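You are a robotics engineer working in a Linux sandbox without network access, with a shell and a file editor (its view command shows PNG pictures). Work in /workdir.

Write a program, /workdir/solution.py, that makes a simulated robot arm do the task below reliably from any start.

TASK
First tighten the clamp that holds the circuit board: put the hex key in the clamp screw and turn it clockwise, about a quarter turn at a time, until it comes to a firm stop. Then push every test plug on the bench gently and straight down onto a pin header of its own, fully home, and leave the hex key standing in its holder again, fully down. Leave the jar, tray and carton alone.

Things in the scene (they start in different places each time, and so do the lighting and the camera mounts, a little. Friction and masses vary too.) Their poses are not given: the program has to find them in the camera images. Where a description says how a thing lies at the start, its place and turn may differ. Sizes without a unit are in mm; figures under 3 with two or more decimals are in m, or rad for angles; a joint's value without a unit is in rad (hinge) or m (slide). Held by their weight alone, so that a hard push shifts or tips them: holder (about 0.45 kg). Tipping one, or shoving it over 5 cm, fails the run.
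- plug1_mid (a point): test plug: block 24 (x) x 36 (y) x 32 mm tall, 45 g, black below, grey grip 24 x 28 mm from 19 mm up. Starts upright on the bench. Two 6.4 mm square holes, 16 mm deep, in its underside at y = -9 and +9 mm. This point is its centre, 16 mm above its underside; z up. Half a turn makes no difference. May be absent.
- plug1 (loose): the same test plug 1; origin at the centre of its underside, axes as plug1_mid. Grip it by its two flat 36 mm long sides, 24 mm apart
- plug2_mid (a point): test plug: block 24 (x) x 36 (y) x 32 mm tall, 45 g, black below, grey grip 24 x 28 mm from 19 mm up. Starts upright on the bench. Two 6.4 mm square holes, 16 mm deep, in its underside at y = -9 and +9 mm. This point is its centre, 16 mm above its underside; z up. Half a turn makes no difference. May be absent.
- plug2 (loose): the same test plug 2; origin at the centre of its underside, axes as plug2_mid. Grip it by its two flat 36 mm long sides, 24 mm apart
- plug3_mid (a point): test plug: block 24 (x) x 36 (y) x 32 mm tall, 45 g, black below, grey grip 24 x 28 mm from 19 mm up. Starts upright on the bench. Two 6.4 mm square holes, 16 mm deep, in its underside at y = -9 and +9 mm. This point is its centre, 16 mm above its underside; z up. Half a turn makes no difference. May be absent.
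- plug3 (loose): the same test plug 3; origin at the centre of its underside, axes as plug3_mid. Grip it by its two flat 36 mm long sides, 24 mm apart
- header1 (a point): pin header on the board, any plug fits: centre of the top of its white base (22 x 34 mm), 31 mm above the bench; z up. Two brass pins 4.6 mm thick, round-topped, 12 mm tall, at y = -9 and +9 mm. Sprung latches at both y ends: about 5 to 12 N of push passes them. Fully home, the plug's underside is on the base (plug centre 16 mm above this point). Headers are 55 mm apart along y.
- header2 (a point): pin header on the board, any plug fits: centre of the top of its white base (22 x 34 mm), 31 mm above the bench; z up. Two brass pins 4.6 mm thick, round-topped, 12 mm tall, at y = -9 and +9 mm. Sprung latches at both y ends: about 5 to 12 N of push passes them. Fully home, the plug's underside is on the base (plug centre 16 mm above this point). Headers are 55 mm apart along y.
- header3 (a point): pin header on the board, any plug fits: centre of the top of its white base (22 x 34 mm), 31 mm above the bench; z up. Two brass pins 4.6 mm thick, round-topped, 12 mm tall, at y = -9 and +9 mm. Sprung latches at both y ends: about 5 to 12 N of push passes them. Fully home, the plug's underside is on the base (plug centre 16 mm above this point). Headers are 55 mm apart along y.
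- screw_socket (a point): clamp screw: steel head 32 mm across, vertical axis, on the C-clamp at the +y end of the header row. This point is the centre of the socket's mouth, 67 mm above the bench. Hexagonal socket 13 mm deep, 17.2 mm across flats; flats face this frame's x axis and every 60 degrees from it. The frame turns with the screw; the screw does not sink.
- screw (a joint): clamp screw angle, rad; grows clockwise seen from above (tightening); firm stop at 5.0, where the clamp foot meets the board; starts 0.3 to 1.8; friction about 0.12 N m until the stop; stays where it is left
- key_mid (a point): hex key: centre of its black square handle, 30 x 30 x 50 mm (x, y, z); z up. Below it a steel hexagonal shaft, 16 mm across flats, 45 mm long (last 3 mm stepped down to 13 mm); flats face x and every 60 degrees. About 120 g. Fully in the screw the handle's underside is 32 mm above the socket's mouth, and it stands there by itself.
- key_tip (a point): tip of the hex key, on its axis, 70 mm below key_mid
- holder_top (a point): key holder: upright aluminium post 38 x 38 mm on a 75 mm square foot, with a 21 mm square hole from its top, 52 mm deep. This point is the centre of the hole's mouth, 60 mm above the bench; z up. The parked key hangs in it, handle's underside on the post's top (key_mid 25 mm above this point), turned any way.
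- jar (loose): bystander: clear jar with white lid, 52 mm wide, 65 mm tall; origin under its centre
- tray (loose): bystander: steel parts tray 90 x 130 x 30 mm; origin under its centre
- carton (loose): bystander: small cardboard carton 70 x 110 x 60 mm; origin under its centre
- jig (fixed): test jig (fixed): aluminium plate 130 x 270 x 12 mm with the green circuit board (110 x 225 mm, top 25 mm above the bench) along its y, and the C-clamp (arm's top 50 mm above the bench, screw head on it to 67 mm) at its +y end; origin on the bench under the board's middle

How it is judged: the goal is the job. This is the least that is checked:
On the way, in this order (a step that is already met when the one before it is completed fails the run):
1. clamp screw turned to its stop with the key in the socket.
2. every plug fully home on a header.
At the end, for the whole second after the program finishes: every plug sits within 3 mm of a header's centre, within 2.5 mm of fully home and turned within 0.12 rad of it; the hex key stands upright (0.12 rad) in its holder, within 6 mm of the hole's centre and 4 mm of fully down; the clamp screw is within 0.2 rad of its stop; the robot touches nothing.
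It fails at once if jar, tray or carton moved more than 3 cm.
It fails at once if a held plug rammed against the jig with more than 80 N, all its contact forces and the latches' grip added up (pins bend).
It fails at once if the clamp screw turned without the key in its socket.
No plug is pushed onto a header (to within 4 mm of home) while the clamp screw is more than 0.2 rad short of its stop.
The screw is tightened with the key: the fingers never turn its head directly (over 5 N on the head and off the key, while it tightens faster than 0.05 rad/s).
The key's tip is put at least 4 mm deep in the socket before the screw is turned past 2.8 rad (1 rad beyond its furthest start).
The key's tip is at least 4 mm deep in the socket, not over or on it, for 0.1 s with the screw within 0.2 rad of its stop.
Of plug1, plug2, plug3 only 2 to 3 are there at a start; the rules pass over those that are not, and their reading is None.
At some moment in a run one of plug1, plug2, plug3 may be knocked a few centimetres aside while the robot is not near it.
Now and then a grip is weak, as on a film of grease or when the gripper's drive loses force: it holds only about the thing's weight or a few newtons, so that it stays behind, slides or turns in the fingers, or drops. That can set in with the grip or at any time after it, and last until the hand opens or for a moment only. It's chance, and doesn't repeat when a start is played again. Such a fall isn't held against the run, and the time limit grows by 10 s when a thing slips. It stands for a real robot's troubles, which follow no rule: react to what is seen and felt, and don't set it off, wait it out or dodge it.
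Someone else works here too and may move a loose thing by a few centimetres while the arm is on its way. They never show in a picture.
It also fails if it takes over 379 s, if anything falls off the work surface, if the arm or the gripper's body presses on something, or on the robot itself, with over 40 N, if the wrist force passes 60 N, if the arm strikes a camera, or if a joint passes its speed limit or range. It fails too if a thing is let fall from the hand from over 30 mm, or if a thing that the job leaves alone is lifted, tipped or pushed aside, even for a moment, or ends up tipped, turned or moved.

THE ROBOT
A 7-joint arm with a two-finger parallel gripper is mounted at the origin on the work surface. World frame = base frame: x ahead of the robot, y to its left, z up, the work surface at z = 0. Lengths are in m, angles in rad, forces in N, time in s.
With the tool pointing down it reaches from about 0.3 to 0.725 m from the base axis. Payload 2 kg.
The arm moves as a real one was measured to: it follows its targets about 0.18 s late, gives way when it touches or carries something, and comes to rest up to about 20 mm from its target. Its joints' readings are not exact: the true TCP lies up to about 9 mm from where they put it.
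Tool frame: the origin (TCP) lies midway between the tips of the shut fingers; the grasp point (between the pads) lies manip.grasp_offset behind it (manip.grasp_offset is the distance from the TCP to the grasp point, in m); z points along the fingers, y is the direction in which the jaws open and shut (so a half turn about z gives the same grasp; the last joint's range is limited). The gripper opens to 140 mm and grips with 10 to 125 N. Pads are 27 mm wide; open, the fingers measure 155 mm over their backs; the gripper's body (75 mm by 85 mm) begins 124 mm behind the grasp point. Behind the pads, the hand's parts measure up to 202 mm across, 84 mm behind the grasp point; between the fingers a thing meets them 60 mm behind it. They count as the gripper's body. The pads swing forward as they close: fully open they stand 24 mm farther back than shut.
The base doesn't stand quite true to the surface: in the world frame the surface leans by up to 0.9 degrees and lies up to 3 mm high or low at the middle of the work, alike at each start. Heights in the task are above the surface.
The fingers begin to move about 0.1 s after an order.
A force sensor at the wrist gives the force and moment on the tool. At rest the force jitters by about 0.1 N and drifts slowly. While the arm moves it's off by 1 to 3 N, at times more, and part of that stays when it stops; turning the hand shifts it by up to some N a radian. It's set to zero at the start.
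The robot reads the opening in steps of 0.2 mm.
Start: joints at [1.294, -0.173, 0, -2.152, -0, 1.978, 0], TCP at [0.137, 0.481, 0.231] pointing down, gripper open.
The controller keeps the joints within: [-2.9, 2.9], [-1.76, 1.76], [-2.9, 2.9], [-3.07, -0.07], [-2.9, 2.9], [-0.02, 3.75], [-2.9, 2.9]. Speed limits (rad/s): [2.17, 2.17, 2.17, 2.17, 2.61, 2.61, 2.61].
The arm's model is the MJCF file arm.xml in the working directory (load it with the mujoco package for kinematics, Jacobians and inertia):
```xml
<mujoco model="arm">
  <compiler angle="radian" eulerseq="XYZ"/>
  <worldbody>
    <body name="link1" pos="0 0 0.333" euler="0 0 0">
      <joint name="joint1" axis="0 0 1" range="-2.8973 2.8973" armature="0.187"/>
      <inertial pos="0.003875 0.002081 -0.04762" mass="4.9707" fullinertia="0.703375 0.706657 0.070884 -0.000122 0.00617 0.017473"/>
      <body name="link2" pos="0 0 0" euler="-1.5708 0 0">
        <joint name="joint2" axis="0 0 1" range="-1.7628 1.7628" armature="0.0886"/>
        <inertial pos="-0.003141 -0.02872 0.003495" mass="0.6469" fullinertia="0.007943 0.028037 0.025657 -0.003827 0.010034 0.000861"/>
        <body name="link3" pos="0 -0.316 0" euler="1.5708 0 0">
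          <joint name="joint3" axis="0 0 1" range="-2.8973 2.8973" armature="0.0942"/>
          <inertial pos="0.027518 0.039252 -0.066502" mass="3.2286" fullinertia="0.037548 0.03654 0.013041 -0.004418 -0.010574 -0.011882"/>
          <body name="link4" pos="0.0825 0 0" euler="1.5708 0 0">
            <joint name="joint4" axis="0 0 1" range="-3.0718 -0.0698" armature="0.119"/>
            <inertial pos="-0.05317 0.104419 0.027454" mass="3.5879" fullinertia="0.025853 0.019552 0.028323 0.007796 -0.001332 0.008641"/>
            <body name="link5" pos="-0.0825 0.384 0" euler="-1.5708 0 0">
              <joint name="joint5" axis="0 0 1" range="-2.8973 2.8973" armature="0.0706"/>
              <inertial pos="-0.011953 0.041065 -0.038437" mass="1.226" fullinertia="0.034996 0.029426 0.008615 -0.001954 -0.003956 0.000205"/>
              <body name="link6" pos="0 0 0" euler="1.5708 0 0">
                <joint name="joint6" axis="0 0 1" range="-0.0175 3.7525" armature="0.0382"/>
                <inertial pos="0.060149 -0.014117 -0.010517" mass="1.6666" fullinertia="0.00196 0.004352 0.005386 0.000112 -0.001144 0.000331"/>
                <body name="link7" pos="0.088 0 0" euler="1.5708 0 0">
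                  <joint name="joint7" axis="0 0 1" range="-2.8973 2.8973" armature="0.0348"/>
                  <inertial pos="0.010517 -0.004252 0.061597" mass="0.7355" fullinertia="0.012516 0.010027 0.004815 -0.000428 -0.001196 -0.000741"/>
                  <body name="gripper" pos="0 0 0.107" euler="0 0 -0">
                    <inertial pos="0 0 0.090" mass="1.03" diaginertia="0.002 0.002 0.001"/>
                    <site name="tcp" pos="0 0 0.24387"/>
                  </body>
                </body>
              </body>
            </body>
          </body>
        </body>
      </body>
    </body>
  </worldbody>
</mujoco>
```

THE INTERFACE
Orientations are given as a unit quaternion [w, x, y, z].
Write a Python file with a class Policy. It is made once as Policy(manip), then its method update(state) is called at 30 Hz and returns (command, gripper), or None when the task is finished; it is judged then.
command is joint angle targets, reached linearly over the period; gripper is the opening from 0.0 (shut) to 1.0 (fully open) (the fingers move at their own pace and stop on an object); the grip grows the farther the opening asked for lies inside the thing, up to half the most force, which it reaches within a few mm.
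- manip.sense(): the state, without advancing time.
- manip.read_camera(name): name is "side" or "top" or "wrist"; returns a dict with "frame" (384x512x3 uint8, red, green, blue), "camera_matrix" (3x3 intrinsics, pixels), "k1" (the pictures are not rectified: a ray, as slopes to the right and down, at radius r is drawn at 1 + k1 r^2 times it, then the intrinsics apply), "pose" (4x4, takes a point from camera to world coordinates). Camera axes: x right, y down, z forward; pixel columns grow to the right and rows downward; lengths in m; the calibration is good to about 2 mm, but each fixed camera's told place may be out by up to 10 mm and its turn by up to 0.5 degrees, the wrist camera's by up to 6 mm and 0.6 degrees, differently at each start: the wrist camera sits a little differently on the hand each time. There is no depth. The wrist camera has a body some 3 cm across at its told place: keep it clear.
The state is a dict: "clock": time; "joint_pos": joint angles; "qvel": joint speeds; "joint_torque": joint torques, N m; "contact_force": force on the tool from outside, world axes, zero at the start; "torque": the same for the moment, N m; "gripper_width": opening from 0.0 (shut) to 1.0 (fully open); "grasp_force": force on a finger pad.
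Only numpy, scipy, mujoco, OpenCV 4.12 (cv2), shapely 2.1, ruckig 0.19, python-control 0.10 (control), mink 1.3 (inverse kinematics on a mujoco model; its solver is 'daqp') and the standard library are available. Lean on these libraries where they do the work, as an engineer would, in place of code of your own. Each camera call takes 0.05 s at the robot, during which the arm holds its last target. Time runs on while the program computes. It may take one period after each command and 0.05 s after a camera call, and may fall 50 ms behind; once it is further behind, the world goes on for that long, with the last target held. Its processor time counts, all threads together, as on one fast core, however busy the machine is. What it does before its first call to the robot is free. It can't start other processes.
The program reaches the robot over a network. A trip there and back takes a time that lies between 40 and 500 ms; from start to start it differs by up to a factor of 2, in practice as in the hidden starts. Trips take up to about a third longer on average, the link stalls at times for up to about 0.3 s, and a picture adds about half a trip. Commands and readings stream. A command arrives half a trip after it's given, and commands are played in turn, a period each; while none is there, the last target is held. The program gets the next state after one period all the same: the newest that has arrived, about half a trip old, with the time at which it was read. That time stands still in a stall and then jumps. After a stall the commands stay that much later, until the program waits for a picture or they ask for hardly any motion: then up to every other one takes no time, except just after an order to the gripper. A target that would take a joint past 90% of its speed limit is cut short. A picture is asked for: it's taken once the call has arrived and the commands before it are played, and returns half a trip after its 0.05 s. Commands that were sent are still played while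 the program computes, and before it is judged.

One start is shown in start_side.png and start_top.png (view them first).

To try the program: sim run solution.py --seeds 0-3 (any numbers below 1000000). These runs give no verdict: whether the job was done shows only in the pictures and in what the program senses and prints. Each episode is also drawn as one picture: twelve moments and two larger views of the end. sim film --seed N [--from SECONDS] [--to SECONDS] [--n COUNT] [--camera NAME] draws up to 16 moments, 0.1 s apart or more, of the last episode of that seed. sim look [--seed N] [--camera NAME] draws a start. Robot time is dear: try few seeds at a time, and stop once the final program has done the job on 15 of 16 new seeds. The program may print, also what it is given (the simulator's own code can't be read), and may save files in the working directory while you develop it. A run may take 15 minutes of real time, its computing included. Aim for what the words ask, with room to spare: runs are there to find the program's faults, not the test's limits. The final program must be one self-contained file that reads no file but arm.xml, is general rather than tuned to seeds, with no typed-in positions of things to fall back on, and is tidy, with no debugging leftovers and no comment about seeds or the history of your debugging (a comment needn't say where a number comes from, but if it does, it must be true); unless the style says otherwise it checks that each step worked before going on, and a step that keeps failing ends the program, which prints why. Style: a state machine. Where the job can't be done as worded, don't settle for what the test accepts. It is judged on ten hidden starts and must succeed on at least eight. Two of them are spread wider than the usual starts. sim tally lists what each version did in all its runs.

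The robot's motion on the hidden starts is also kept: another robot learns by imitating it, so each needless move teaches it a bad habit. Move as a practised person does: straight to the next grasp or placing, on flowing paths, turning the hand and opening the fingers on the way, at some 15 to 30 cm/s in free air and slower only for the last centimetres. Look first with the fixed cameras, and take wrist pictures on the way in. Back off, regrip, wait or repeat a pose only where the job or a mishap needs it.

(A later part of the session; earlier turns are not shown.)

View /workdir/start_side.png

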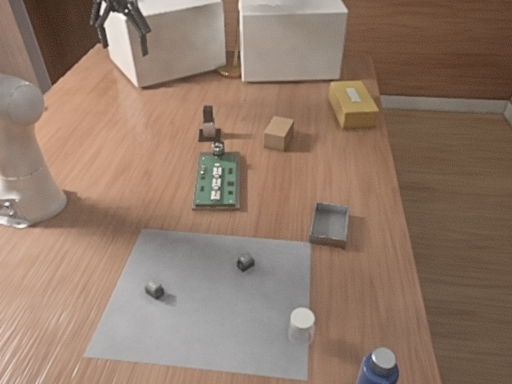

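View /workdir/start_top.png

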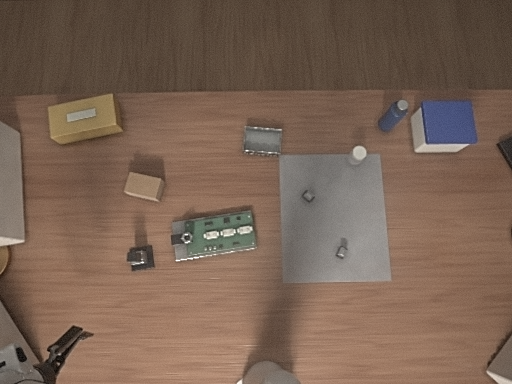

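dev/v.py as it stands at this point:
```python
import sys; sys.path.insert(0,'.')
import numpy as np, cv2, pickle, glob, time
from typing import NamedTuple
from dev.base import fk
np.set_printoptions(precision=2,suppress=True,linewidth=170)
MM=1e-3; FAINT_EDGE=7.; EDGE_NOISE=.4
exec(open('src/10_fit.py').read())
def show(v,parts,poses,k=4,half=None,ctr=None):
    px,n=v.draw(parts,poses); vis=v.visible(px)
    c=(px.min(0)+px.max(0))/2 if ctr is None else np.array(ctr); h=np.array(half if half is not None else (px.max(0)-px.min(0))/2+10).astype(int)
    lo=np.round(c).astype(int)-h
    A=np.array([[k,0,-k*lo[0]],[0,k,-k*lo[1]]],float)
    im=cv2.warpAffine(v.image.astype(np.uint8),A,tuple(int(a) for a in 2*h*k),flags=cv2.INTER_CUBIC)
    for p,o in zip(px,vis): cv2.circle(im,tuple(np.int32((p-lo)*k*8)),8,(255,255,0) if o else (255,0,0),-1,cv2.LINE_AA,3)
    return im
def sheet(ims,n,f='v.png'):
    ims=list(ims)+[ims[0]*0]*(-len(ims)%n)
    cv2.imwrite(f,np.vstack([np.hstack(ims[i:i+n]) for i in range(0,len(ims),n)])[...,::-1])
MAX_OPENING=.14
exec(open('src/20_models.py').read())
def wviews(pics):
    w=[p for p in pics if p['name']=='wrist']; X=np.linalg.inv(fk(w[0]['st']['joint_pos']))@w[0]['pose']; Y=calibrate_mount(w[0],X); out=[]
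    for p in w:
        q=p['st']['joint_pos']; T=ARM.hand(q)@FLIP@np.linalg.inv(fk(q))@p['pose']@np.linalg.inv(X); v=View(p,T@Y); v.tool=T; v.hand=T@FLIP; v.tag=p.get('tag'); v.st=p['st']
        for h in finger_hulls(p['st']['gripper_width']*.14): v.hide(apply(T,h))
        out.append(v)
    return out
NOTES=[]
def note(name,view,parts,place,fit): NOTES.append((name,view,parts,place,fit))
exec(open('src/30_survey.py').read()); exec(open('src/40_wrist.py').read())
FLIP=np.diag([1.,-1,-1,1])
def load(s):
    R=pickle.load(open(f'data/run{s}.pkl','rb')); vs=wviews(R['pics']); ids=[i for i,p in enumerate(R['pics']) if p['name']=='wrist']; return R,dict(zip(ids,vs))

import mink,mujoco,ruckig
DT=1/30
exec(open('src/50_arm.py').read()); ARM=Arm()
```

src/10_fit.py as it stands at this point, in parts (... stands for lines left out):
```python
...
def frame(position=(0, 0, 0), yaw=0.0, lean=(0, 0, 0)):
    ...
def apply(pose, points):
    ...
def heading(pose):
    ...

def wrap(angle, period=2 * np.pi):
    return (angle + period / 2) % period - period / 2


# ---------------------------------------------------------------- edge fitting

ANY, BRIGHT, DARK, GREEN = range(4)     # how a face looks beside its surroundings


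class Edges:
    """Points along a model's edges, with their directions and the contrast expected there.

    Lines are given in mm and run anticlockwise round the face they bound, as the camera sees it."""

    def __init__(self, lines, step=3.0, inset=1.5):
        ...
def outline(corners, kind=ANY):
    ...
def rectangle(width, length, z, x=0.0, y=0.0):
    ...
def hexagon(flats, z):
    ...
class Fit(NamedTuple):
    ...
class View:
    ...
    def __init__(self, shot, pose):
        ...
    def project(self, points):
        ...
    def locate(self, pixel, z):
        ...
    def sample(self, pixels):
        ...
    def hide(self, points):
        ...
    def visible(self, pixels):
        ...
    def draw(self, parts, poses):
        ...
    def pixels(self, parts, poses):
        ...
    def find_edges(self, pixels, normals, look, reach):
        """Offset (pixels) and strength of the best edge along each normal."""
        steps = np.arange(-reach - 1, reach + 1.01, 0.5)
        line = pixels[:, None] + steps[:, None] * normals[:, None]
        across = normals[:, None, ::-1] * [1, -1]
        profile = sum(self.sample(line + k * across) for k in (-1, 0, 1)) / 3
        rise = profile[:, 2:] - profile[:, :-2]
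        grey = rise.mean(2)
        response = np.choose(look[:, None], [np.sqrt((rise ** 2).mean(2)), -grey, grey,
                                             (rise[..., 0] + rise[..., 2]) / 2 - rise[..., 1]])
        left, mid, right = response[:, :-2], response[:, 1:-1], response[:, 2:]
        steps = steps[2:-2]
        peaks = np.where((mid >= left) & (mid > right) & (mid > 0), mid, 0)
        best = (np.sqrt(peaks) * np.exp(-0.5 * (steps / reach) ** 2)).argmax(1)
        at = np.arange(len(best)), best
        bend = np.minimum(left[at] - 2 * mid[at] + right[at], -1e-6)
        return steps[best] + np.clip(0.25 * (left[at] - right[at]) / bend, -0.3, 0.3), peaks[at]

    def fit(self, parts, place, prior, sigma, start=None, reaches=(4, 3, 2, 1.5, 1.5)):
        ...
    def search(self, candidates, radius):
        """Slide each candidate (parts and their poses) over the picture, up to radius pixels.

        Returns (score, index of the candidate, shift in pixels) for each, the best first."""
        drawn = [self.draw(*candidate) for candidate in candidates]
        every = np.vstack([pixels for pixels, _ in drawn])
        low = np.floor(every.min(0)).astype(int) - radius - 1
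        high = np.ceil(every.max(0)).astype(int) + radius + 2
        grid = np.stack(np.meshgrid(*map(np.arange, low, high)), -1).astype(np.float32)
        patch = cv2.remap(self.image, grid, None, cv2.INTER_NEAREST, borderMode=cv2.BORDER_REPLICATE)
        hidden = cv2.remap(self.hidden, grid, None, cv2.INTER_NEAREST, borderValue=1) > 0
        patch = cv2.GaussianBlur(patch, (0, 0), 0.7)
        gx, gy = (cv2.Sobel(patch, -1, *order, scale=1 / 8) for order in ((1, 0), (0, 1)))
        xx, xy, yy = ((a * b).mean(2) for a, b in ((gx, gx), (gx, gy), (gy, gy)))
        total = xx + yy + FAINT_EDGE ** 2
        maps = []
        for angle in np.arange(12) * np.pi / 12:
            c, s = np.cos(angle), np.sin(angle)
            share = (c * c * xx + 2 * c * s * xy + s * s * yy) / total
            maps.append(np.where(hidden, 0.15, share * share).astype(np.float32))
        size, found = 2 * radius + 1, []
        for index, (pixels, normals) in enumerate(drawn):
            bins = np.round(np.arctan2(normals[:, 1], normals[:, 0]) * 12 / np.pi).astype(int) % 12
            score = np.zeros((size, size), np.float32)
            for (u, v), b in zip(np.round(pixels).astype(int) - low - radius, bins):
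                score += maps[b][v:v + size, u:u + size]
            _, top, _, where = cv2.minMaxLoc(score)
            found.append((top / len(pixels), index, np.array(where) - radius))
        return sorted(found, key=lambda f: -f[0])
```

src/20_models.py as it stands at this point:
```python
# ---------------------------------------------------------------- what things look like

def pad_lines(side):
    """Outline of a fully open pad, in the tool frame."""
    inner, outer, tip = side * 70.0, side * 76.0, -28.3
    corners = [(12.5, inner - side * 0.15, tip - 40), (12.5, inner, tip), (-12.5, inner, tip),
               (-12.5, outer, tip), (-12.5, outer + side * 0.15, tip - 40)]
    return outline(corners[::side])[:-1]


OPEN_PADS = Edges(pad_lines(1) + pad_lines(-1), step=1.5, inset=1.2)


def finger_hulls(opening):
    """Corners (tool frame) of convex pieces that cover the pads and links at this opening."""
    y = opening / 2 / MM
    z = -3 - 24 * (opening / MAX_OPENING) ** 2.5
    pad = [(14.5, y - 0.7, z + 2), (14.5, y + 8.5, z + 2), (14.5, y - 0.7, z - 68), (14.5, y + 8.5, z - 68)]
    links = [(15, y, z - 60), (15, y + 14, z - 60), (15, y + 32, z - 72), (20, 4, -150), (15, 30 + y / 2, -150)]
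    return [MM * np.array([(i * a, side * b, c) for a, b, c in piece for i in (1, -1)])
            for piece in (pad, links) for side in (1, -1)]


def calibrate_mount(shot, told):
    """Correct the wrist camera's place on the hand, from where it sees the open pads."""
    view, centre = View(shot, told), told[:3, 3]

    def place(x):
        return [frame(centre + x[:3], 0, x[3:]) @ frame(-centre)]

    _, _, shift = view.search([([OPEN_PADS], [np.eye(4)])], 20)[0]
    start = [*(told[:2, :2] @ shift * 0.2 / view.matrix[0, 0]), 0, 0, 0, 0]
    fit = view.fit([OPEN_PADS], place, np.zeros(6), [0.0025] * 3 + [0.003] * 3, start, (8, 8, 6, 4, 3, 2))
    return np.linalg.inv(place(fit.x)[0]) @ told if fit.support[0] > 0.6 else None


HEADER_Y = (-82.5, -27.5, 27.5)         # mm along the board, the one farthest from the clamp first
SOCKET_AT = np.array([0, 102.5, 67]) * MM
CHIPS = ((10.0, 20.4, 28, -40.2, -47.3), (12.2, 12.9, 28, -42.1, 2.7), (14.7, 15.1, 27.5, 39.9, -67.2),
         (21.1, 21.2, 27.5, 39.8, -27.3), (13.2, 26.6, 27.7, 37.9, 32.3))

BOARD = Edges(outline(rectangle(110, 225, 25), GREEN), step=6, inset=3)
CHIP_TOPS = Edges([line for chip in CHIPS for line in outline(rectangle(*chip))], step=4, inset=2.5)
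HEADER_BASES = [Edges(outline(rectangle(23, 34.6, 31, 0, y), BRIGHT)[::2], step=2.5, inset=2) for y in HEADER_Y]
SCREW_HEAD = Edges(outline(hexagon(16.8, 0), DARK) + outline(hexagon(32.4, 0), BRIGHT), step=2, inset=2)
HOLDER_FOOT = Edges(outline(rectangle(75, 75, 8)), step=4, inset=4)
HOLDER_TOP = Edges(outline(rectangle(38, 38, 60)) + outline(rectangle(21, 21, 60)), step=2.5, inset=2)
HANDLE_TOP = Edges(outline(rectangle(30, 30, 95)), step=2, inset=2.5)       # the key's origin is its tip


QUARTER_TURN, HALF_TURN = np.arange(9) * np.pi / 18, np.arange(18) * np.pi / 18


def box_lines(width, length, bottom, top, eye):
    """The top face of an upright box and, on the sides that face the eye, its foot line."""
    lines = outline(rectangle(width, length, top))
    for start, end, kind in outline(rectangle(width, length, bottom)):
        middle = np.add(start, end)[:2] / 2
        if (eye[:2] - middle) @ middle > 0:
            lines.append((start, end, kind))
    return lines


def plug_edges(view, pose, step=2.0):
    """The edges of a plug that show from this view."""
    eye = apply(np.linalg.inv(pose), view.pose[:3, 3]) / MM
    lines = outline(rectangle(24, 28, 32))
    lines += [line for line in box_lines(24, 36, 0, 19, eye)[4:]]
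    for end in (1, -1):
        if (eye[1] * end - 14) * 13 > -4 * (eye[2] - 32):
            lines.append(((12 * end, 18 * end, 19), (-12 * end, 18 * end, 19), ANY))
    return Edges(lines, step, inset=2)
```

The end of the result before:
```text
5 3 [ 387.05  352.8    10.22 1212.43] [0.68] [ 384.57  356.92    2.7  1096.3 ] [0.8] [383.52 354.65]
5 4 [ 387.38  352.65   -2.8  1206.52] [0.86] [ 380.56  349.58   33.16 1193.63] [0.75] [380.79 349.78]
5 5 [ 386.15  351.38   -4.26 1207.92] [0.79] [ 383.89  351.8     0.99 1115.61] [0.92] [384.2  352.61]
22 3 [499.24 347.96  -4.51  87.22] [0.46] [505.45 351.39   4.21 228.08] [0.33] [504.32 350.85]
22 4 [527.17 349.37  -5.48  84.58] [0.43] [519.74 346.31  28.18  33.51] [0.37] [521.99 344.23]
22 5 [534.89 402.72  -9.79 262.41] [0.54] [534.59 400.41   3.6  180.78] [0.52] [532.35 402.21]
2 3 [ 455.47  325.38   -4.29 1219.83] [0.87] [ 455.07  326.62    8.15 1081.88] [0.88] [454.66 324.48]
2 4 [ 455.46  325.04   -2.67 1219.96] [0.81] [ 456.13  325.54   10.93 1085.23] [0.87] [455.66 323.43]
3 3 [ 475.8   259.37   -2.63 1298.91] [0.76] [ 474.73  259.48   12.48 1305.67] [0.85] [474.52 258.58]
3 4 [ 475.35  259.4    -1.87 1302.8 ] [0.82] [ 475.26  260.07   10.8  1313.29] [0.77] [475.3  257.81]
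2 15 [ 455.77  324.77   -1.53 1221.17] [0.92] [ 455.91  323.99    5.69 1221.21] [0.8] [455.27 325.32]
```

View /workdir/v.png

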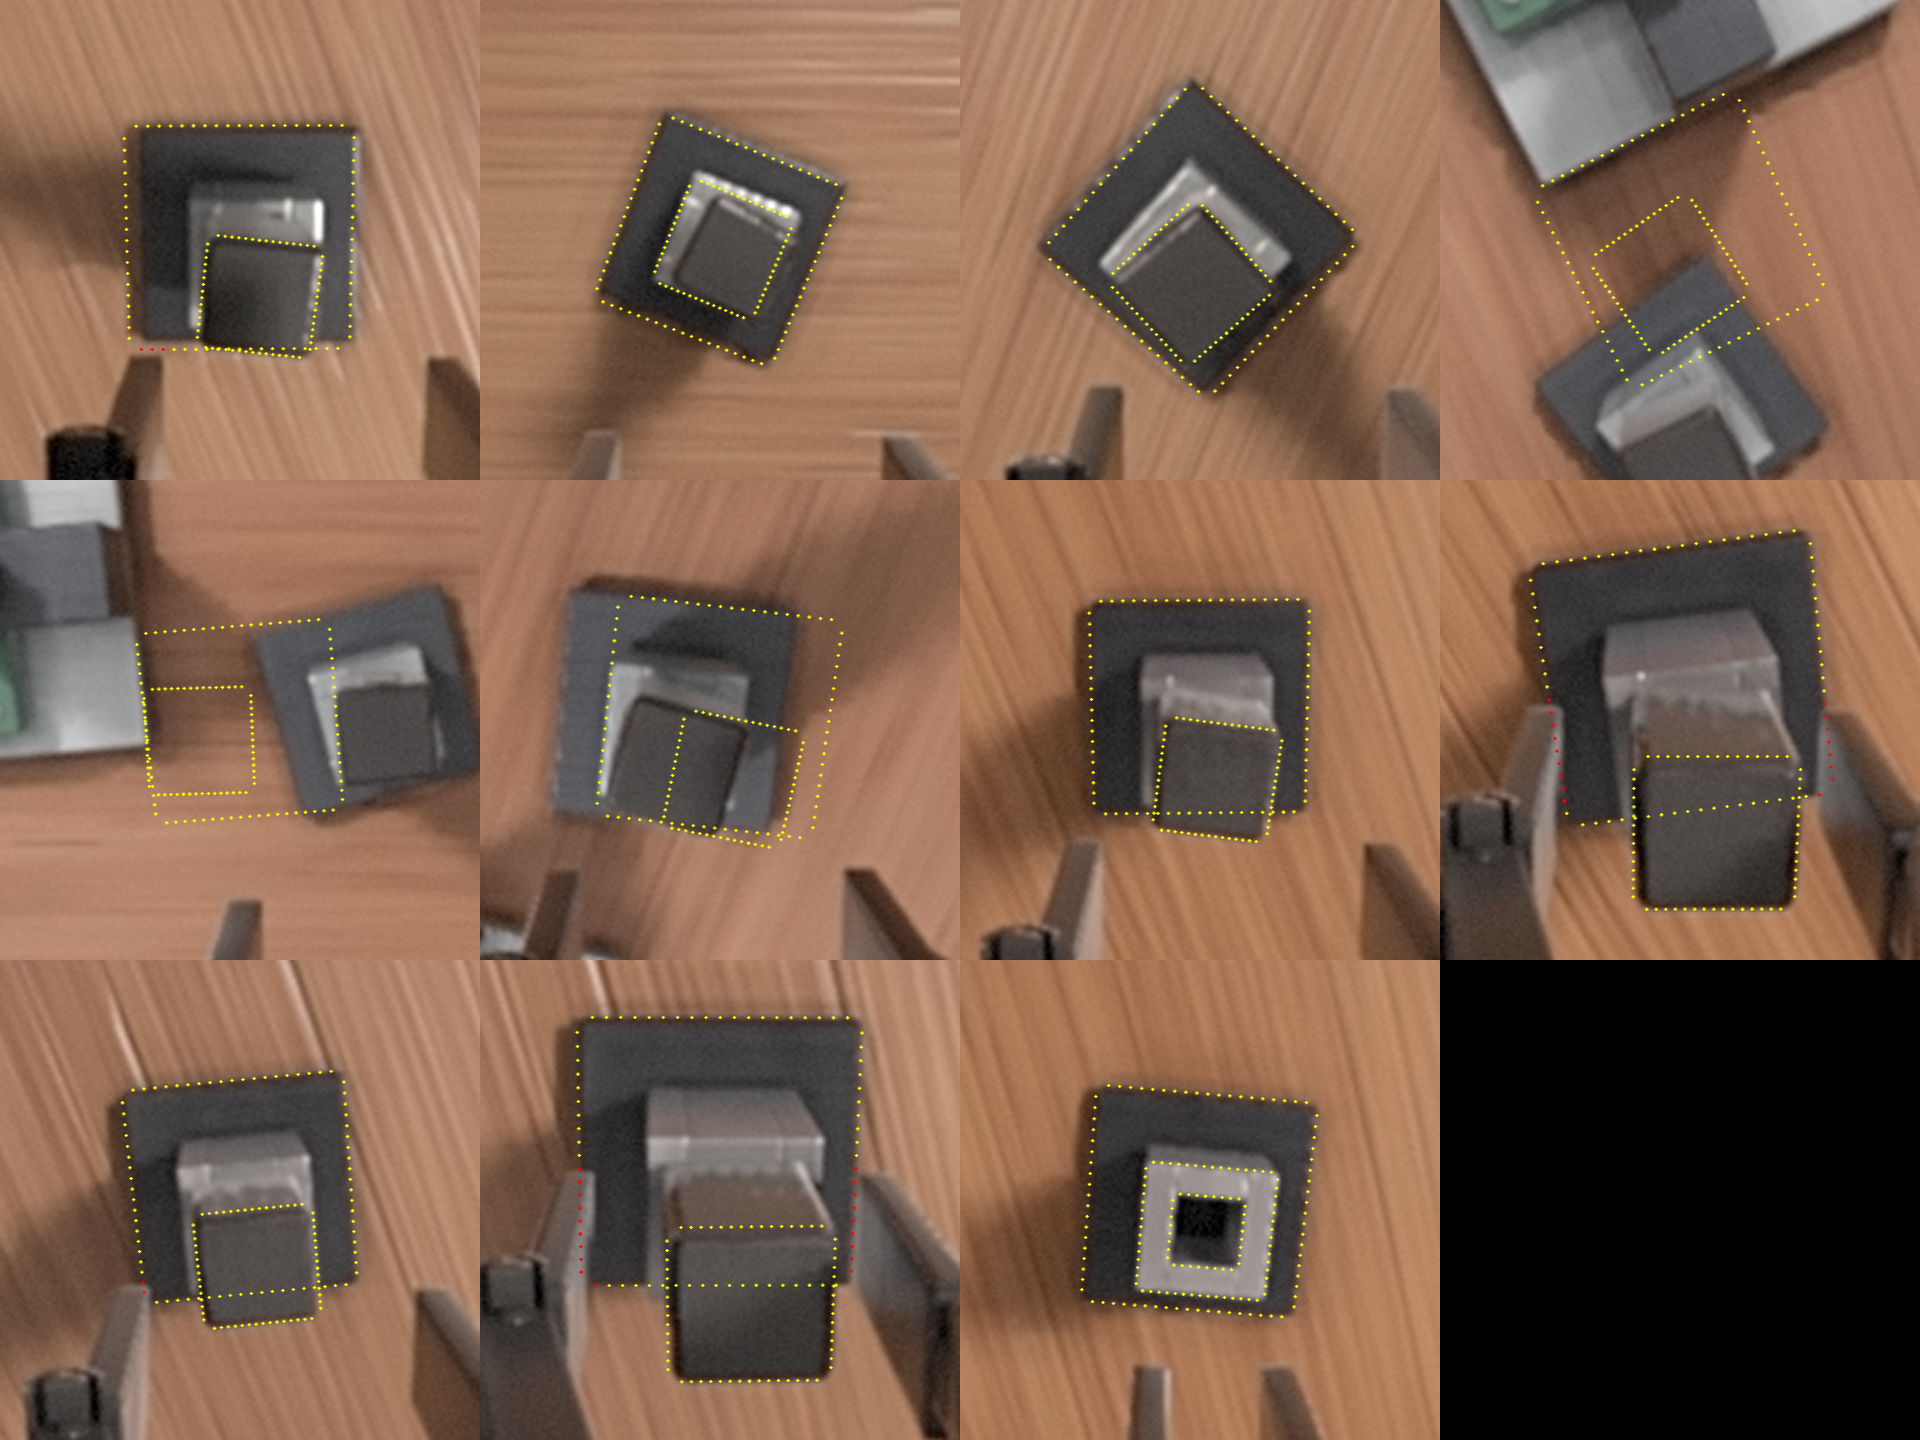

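```bash
cd /workdir; cat > dev/c6.py <<'E'
from dev.v import *
R,V=load(22); top=View(R['pics'][0],BASE@R['pics'][0]['pose']); H=find_holder(top,find_board(top)); print(H[:3,3])
ims=[]
for i in (3,4,5):
    v=V[i]; print(match(v,lambda _:HOLDER_FOOT,H[:3,3],np.arange(18)*np.pi/36,70,.008)[0])
    s,p=match(v,lambda _:HOLDER_FOOT,(.523,.405,0),np.arange(45)*np.pi/90,12,.008); print(s,p[:3,3],heading(p)); ims.append(show(v,[HOLDER_FOOT],[p],4,(70,70)))
sheet(ims,3)
E
python -m dev.c6
```

View /workdir/v.png

```text
[0.52 0.39 0.  ]
0.20412309546219676
0.2166309858623304 [0.52 0.4  0.  ] 0.2792526803190927
0.26614939539056076
0.22079525495830335 [0.51 0.42 0.  ] 0.24434609527920614
0.2267641268278423
0.21980724836650647 [0.53 0.4  0.  ] 0.3141592653589793
```

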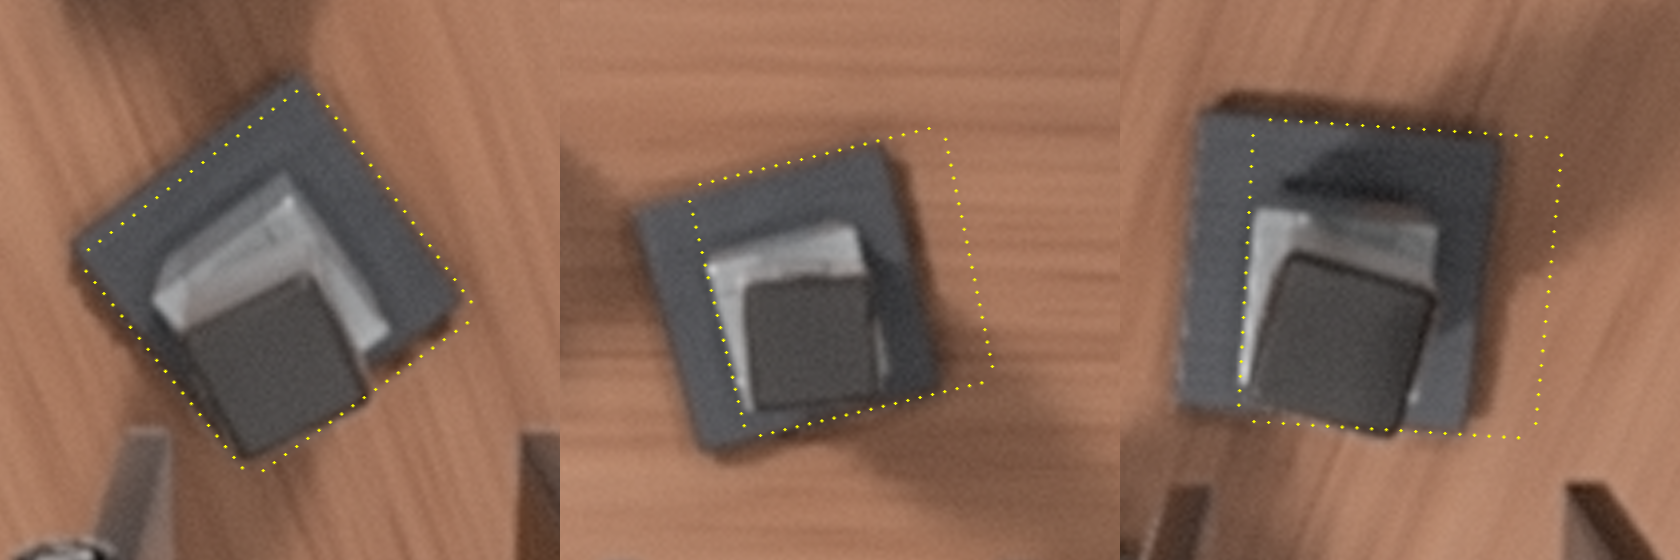

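```bash
cd /workdir; python - <<'E'
s=open('src/10_fit.py').read()
s=s.replace('''ANY, BRIGHT, DARK, GREEN = range(4)     # how a face looks beside its surroundings
''','''ANY, BRIGHT, DARK, GREEN, GREY = range(5)       # how a face looks beside its surroundings
CONTRAST = np.float32([[0, 0, 0], [-1, -1, -1], [1, 1, 1], [1.5, -3, 1.5], [2.4, 0, -2]]) / 3     # RGB change outwards
''')
a=s.index("        grey = rise.mean(2)"); b=s.index("        left, mid, right")
s=s[:a]+'''        response = np.where(look[:, None] == ANY, np.sqrt((rise ** 2).mean(2)),
                            (rise * CONTRAST[look][:, None]).sum(2))
'''+s[b:]
a=s.index("        patch = cv2.GaussianBlur(patch")
s=s[:a]+'''        patch = cv2.GaussianBlur(patch, (0, 0), 0.7)
        gx, gy = (cv2.Sobel(patch, -1, *order, scale=1 / 8) for order in ((1, 0), (0, 1)))

        @functools.cache
        def slopes(look):
            x, y = (gx, gy) if look == ANY else (g @ CONTRAST[look][:, None] for g in (gx, gy))
            xx, xy, yy = ((a * b).mean(2) for a, b in ((x, x), (x, y), (y, y)))
            return x[..., 0], y[..., 0], xx, xy, yy, xx + yy + (FAINT_EDGE / 2) ** 2

        @functools.cache
        def evidence(look, direction):
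            x, y, xx, xy, yy, total = slopes(look)
            c, s = float(np.cos(direction * np.pi / 12)), float(np.sin(direction * np.pi / 12))
            share = (c * c * xx + 2 * c * s * xy + s * s * yy) / total
            return np.where(hidden, np.float32(0.2), share * share * (look == ANY or c * x + s * y > 0))

        size, found = 2 * radius + 1, []
        for index, (pixels, normals) in enumerate(drawn):
            looks = np.concatenate([edges.look for edges in candidates[index][0]])
            directions = np.round(np.arctan2(normals[:, 1], normals[:, 0]) * 12 / np.pi).astype(int)
            directions %= np.where(looks == ANY, 12, 24)
            score = np.zeros((size, size), np.float32)
            for (u, v), look, direction in zip(np.round(pixels).astype(int) - low - radius, looks, directions):
                score += evidence(look, direction)[v:v + size, u:u + size]
            _, top, _, where = cv2.minMaxLoc(score)
            found.append((top / len(pixels), index, np.array(where) - radius))
        return sorted(found, key=lambda f: -f[0])


'''
open('src/10_fit.py','w').write(s)
s=open('src/20_models.py').read()
s=s.replace("rectangle(75, 75, 8))","rectangle(74.4, 74.4, 8), GREY)").replace("rectangle(30, 30, 95)","rectangle(29.3, 29.3, 95)").replace("outline(rectangle(38, 38, 60)) + outline(rectangle(21, 21, 60))","outline(rectangle(38.6, 38.6, 60), BRIGHT) + outline(rectangle(20.6, 20.6, 60), DARK)")
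open('src/20_models.py','w').write(s)
E
sed -i 's/^from enum/import functools\nfrom enum/' src/00_head.py; sed -i 's/^import numpy as np, cv2/import functools, numpy as np, cv2/' dev/v.py
python -m dev.c5; cat > dev/c7.py <<'E'
from dev.v import *
ims=[]
for sd,ids in ((2,(17,18,19,24,25,26)),(3,(17,18,19))):
    R,V=load(sd); 
    for i in ids:
        v=V[i]; g=frame((*v.hand[:2,3],0)); p=see_plug(v,g,50); _,_,parts,place,f=NOTES[-1]
        f=v.fit(parts,place,[*f.x[:2],0,f.x[3]],[.01,.01,1e-5,.1]); print(sd,i,f.x*1e3,f.support,NOTES[-1][0]); p=place(f.x)[0]
        U,W=np.meshgrid(np.arange(-.03,.03,.000125),np.arange(-.03,.03,.000125)); im=v.sample(v.project(apply(p,np.dstack([U,-W,U*0+.032])))); im=((im-im.mean())*2+128).clip(0,255).astype(np.uint8)
        cv2.rectangle(im,(240-96,240-112),(240+96,240+112),(255,255,0),1); ims.append(im)
for sd,ids in ((2,(23,30)),(3,(23,))):
    R,V=load(sd)
    for i in ids:
        v=V[i]; J,_=see_jig(v,frame((.594,.1,0),-.245) if sd==2 else frame((.636,.038,0),.053),8,[2]); p=J@frame((0,HEADER_Y[i==30]*MM,.031)); print(J[:3,3]*1e3)
        im=v.sample(v.project(apply(p,np.dstack([U,-W,U*0+.032])))); im=((im-im.mean())*2+128).clip(0,255).astype(np.uint8)
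        cv2.rectangle(im,(240-96,240-112),(240+96,240+112),(255,255,0),1); ims.append(im)
sheet(ims,4)
E
python -m dev.c7
```

View /workdir/v.png

```text
5 3 [ 384.25  354.56   -3.27 1209.96] [0.68] [ 384.33  355.58    9.1  1092.91] [0.83] [384.23 353.99]
5 4 [ 386.3   352.94   -1.88 1203.8 ] [0.83] [ 382.3   355.15   22.78 1108.52] [0.75] [383.11 355.07]
5 5 [ 383.66  352.58   -1.36 1208.07] [0.92] [ 381.21  353.94   28.53 1214.23] [0.73] [382.25 350.7 ]
22 3 [518.55 399.03   2.85 276.56] [0.8] [518.57 400.24  11.85  95.6 ] [0.75] [518.53 399.54]
22 4 [518.03 399.97   5.19 270.86] [0.86] [519.64 400.28   8.47  89.47] [0.93] [519.14 400.06]
22 5 [518.83 400.7    3.16 275.8 ] [0.86] [519.54 399.13   8.94 102.7 ] [0.92] [518.93 399.9 ]
2 3 [ 455.41  324.93   -0.94 1218.93] [0.84] [ 454.84  325.07   14.35 1081.49] [0.87] [454.78 324.92]
2 4 [ 455.4   324.54   -0.49 1219.21] [0.76] [ 455.64  323.76   15.08 1085.89] [0.85] [455.66 323.8 ]
3 3 [ 475.71  258.99   -0.14 1300.25] [0.82] [ 474.56  258.14   17.48 1304.55] [0.88] [475.11 258.8 ]
3 4 [ 475.31  258.92    0.13 1301.95] [0.77] [ 475.18  258.2    15.03 1313.92] [0.77] [475.19 258.22]
2 15 [ 455.81  324.49    0.7  1219.05] [0.96] [ 455.74  324.97    0.77 1220.34] [0.95] [455.69 325.13]
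2 17 [ 523.06 -344.83   -0.   2266.34] [0.78] plug 0.74
2 18 [ 522.23 -343.08    0.   2297.87] [0.72] plug 0.67
2 19 [ 522.37 -343.35   -0.   2310.07] [0.73] plug 0.75
2 24 [ 364.82 -202.37    0.   2600.3 ] [0.46] plug 0.23
2 25 [ 341.   -193.18   -0.    629.77] [0.66] plug 0.62
2 26 [ 340.45 -192.66   -0.    646.19] [0.54] plug 0.66
3 17 [449.82  -2.24   0.    16.14] [0.85] plug 0.74
3 18 [449.84  -2.07  -0.    -0.95] [0.78] plug 0.67
3 19 [450.15  -1.12   0.     8.93] [0.76] plug 0.69
[593.12  99.66  -1.16]
[593.14  99.58  -1.13]
[636.13  36.87  -1.61]
```

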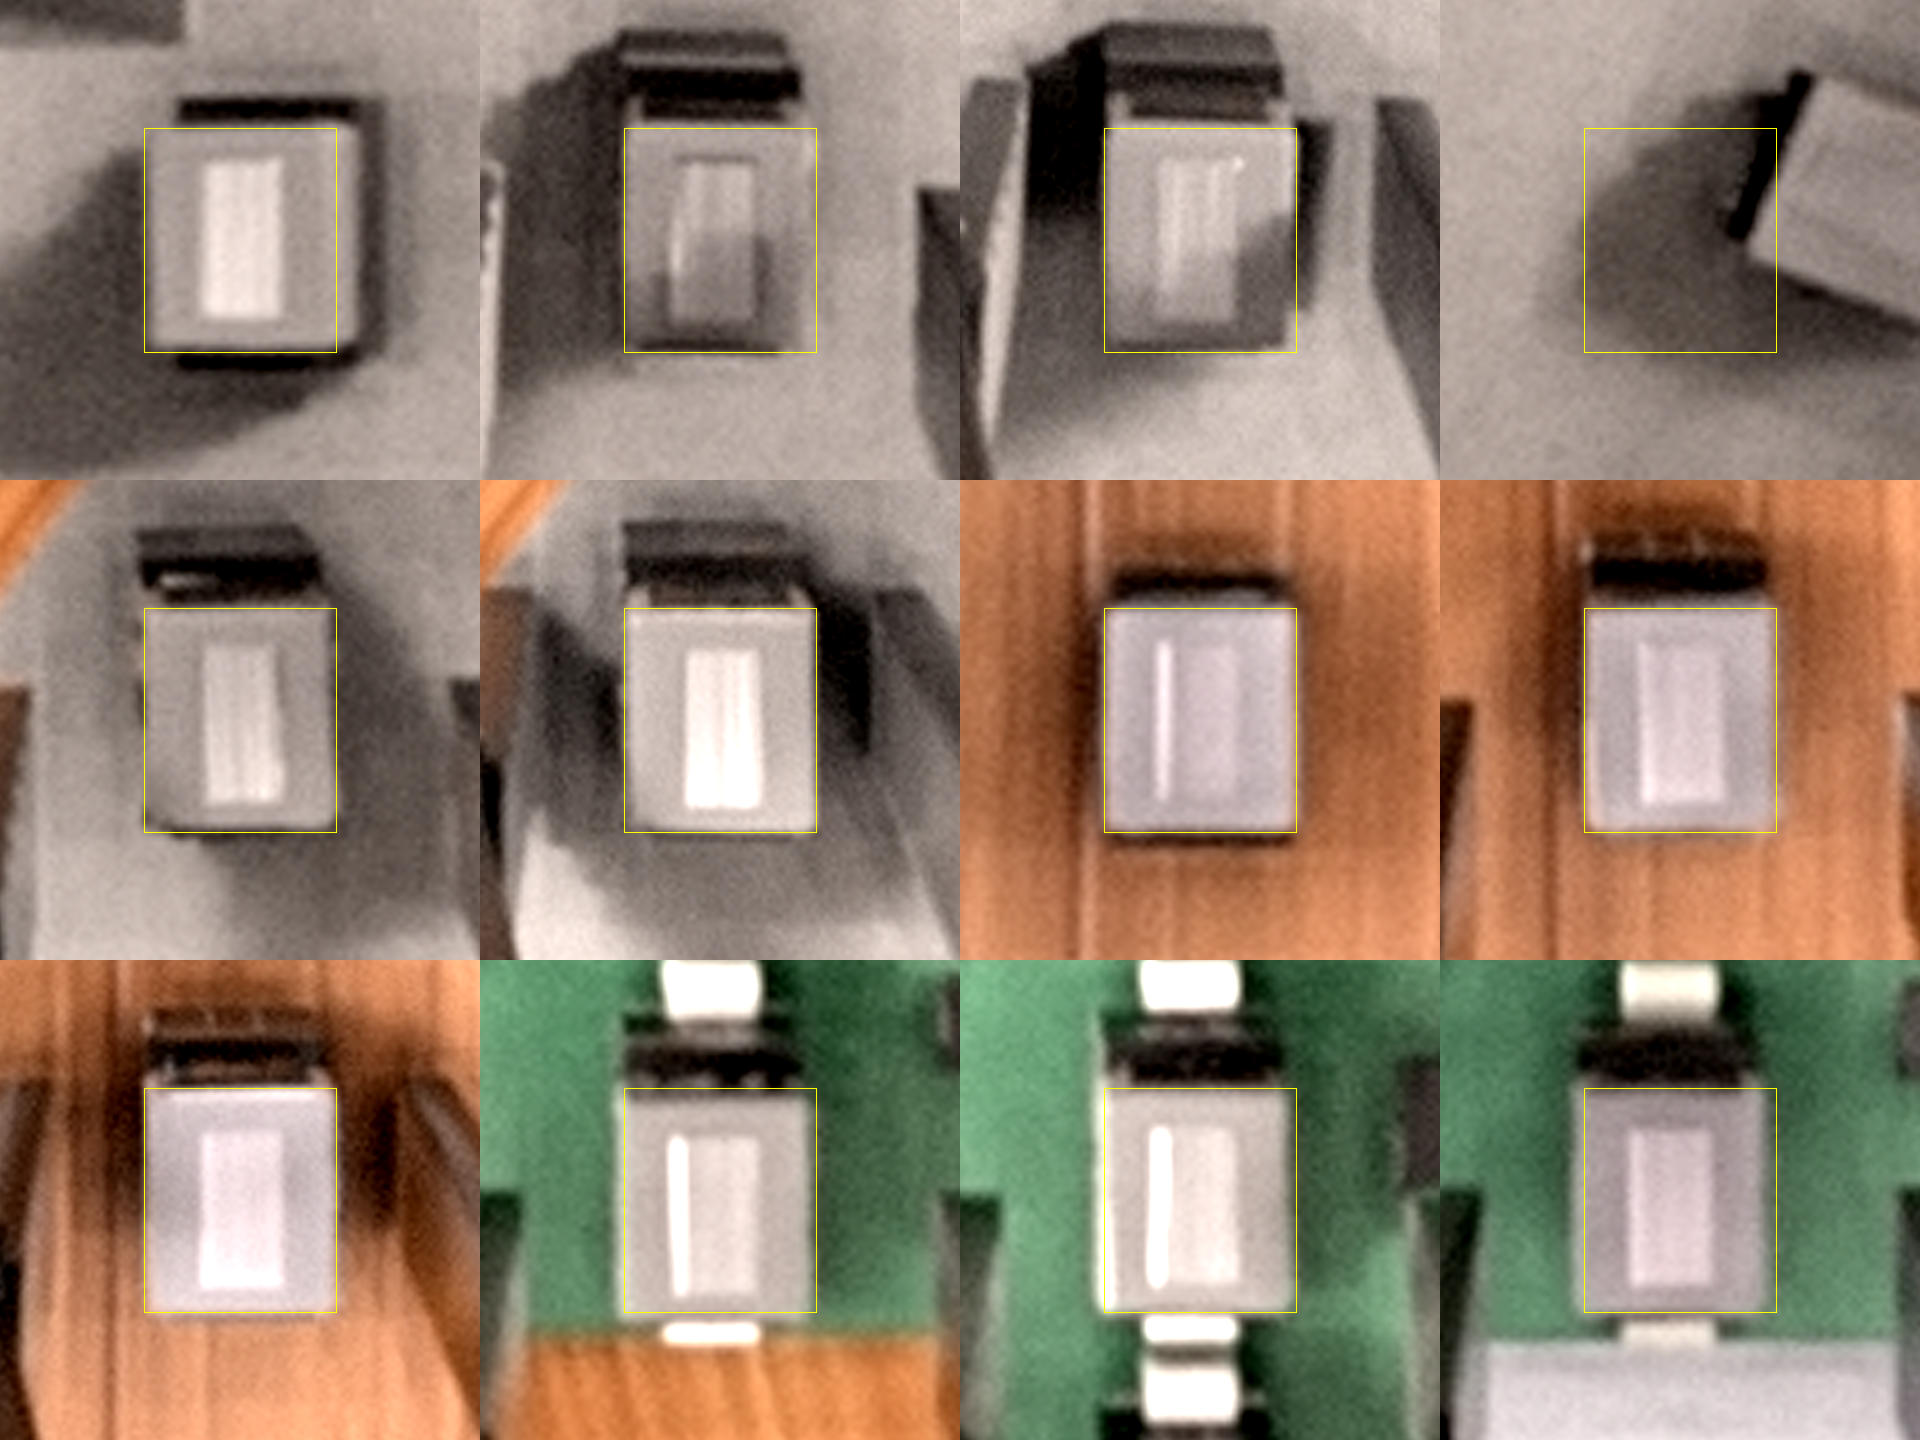

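```bash
cd /workdir; python - <<'E'
s=open('src/20_models.py').read()
s=s.replace("    lines = outline(rectangle(24, 28, 32))\n","    lines = outline(rectangle(24, 28, 32)) + outline(rectangle(10.2, 20, 32.5), BRIGHT)\n")
s=s.replace("def box_lines",'''# A key in the hand, its -x side towards the camera: the handle's edges, and the shoulder of the shaft.
HELD_HANDLE = Edges([((-14.8, 11, z), (-14.8, -11, z), ANY) for z in (45, 95)]
                    + [((14.7, -11, 95), (14.7, 11, 95), ANY)], step=1.5, inset=0)
SHOULDERS = {0.0: Edges(outline([(-4, 6.9, 3), (-8, 4.6, 3), (-8, -4.6, 3), (-4, -6.9, 3)])[:-1], 0.8, 0.7),
             np.pi / 6: Edges(outline([(-4.6, 8, 3), (-9.24, 0, 3), (-4.6, -8, 3)])[:-1], 0.8, 0.9)}


def box_lines''')
open('src/20_models.py','w').write(s)
E
cat > dev/c8.py <<'E'
from dev.v import *
ims=[]
for sd in (2,3):
    R,V=load(sd); grip=V[4].hand[2,3]-.015; print(grip)
    for i in (5,6):
        v=V[i]; v.hidden[:]=0
        for a,E in SHOULDERS.items():
            place=lambda x:[v.hand@frame(x[:3],0,(0,x[3],0))@frame((0,0,-grip))]*2
            f=v.fit([HELD_HANDLE,E],place,np.zeros(4),[.003,.001,.001,.01]); print(sd,i,round(a,2),f.x*1e3,f.support,v.search([([E],place(f.x)[:1])],2)[0],f.spread*1e3)
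            ims.append(show(v,[HELD_HANDLE,E],place(f.x),5,(48,65)))
sheet(ims,4)
E
python -m dev.c8
```

View /workdir/v.png

```text
0.048256541696171815
2 5 0.0 [-1.19  0.6  -1.53  7.55] [0.71 0.39] (0.49116122204324475, 0, array([0, 1])) [0.19 0.24 0.5  1.93]
2 5 0.52 [-0.65  0.81 -1.9  -0.95] [0.69 1.  ] (0.898387591044108, 0, array([0, 0])) [0.19 0.14 0.53 1.56]
2 6 0.0 [-0.55  0.55 -2.07 -0.03] [0.71 0.65] (0.5553258398304814, 0, array([ 0, -2])) [0.22 0.17 0.56 2.19]
2 6 0.52 [-0.59  0.62 -2.02  0.49] [0.69 1.  ] (0.820626417795817, 0, array([0, 1])) [0.2  0.16 0.55 1.62]
0.04979643134967417
3 5 0.0 [ 0.6   0.08 -1.11  1.14] [0.69 0.61] (0.6193401087885317, 0, array([0, 1])) [0.22 0.22 0.54 2.32]
3 5 0.52 [ 0.72  0.37 -1.18 -0.91] [0.67 1.  ] (0.9171450932820638, 0, array([0, 0])) [0.2  0.14 0.54 1.62]
3 6 0.0 [-0.37  0.05 -0.6  19.16] [0.58 1.  ] (0.8877046004585598, 0, array([0, 0])) [0.19 0.12 0.52 1.75]
3 6 0.52 [ 1.08  0.08 -1.71 -3.35] [0.56 0.88] (0.6470007499059042, 0, array([0, 1])) [0.21 0.19 0.56 1.82]
```

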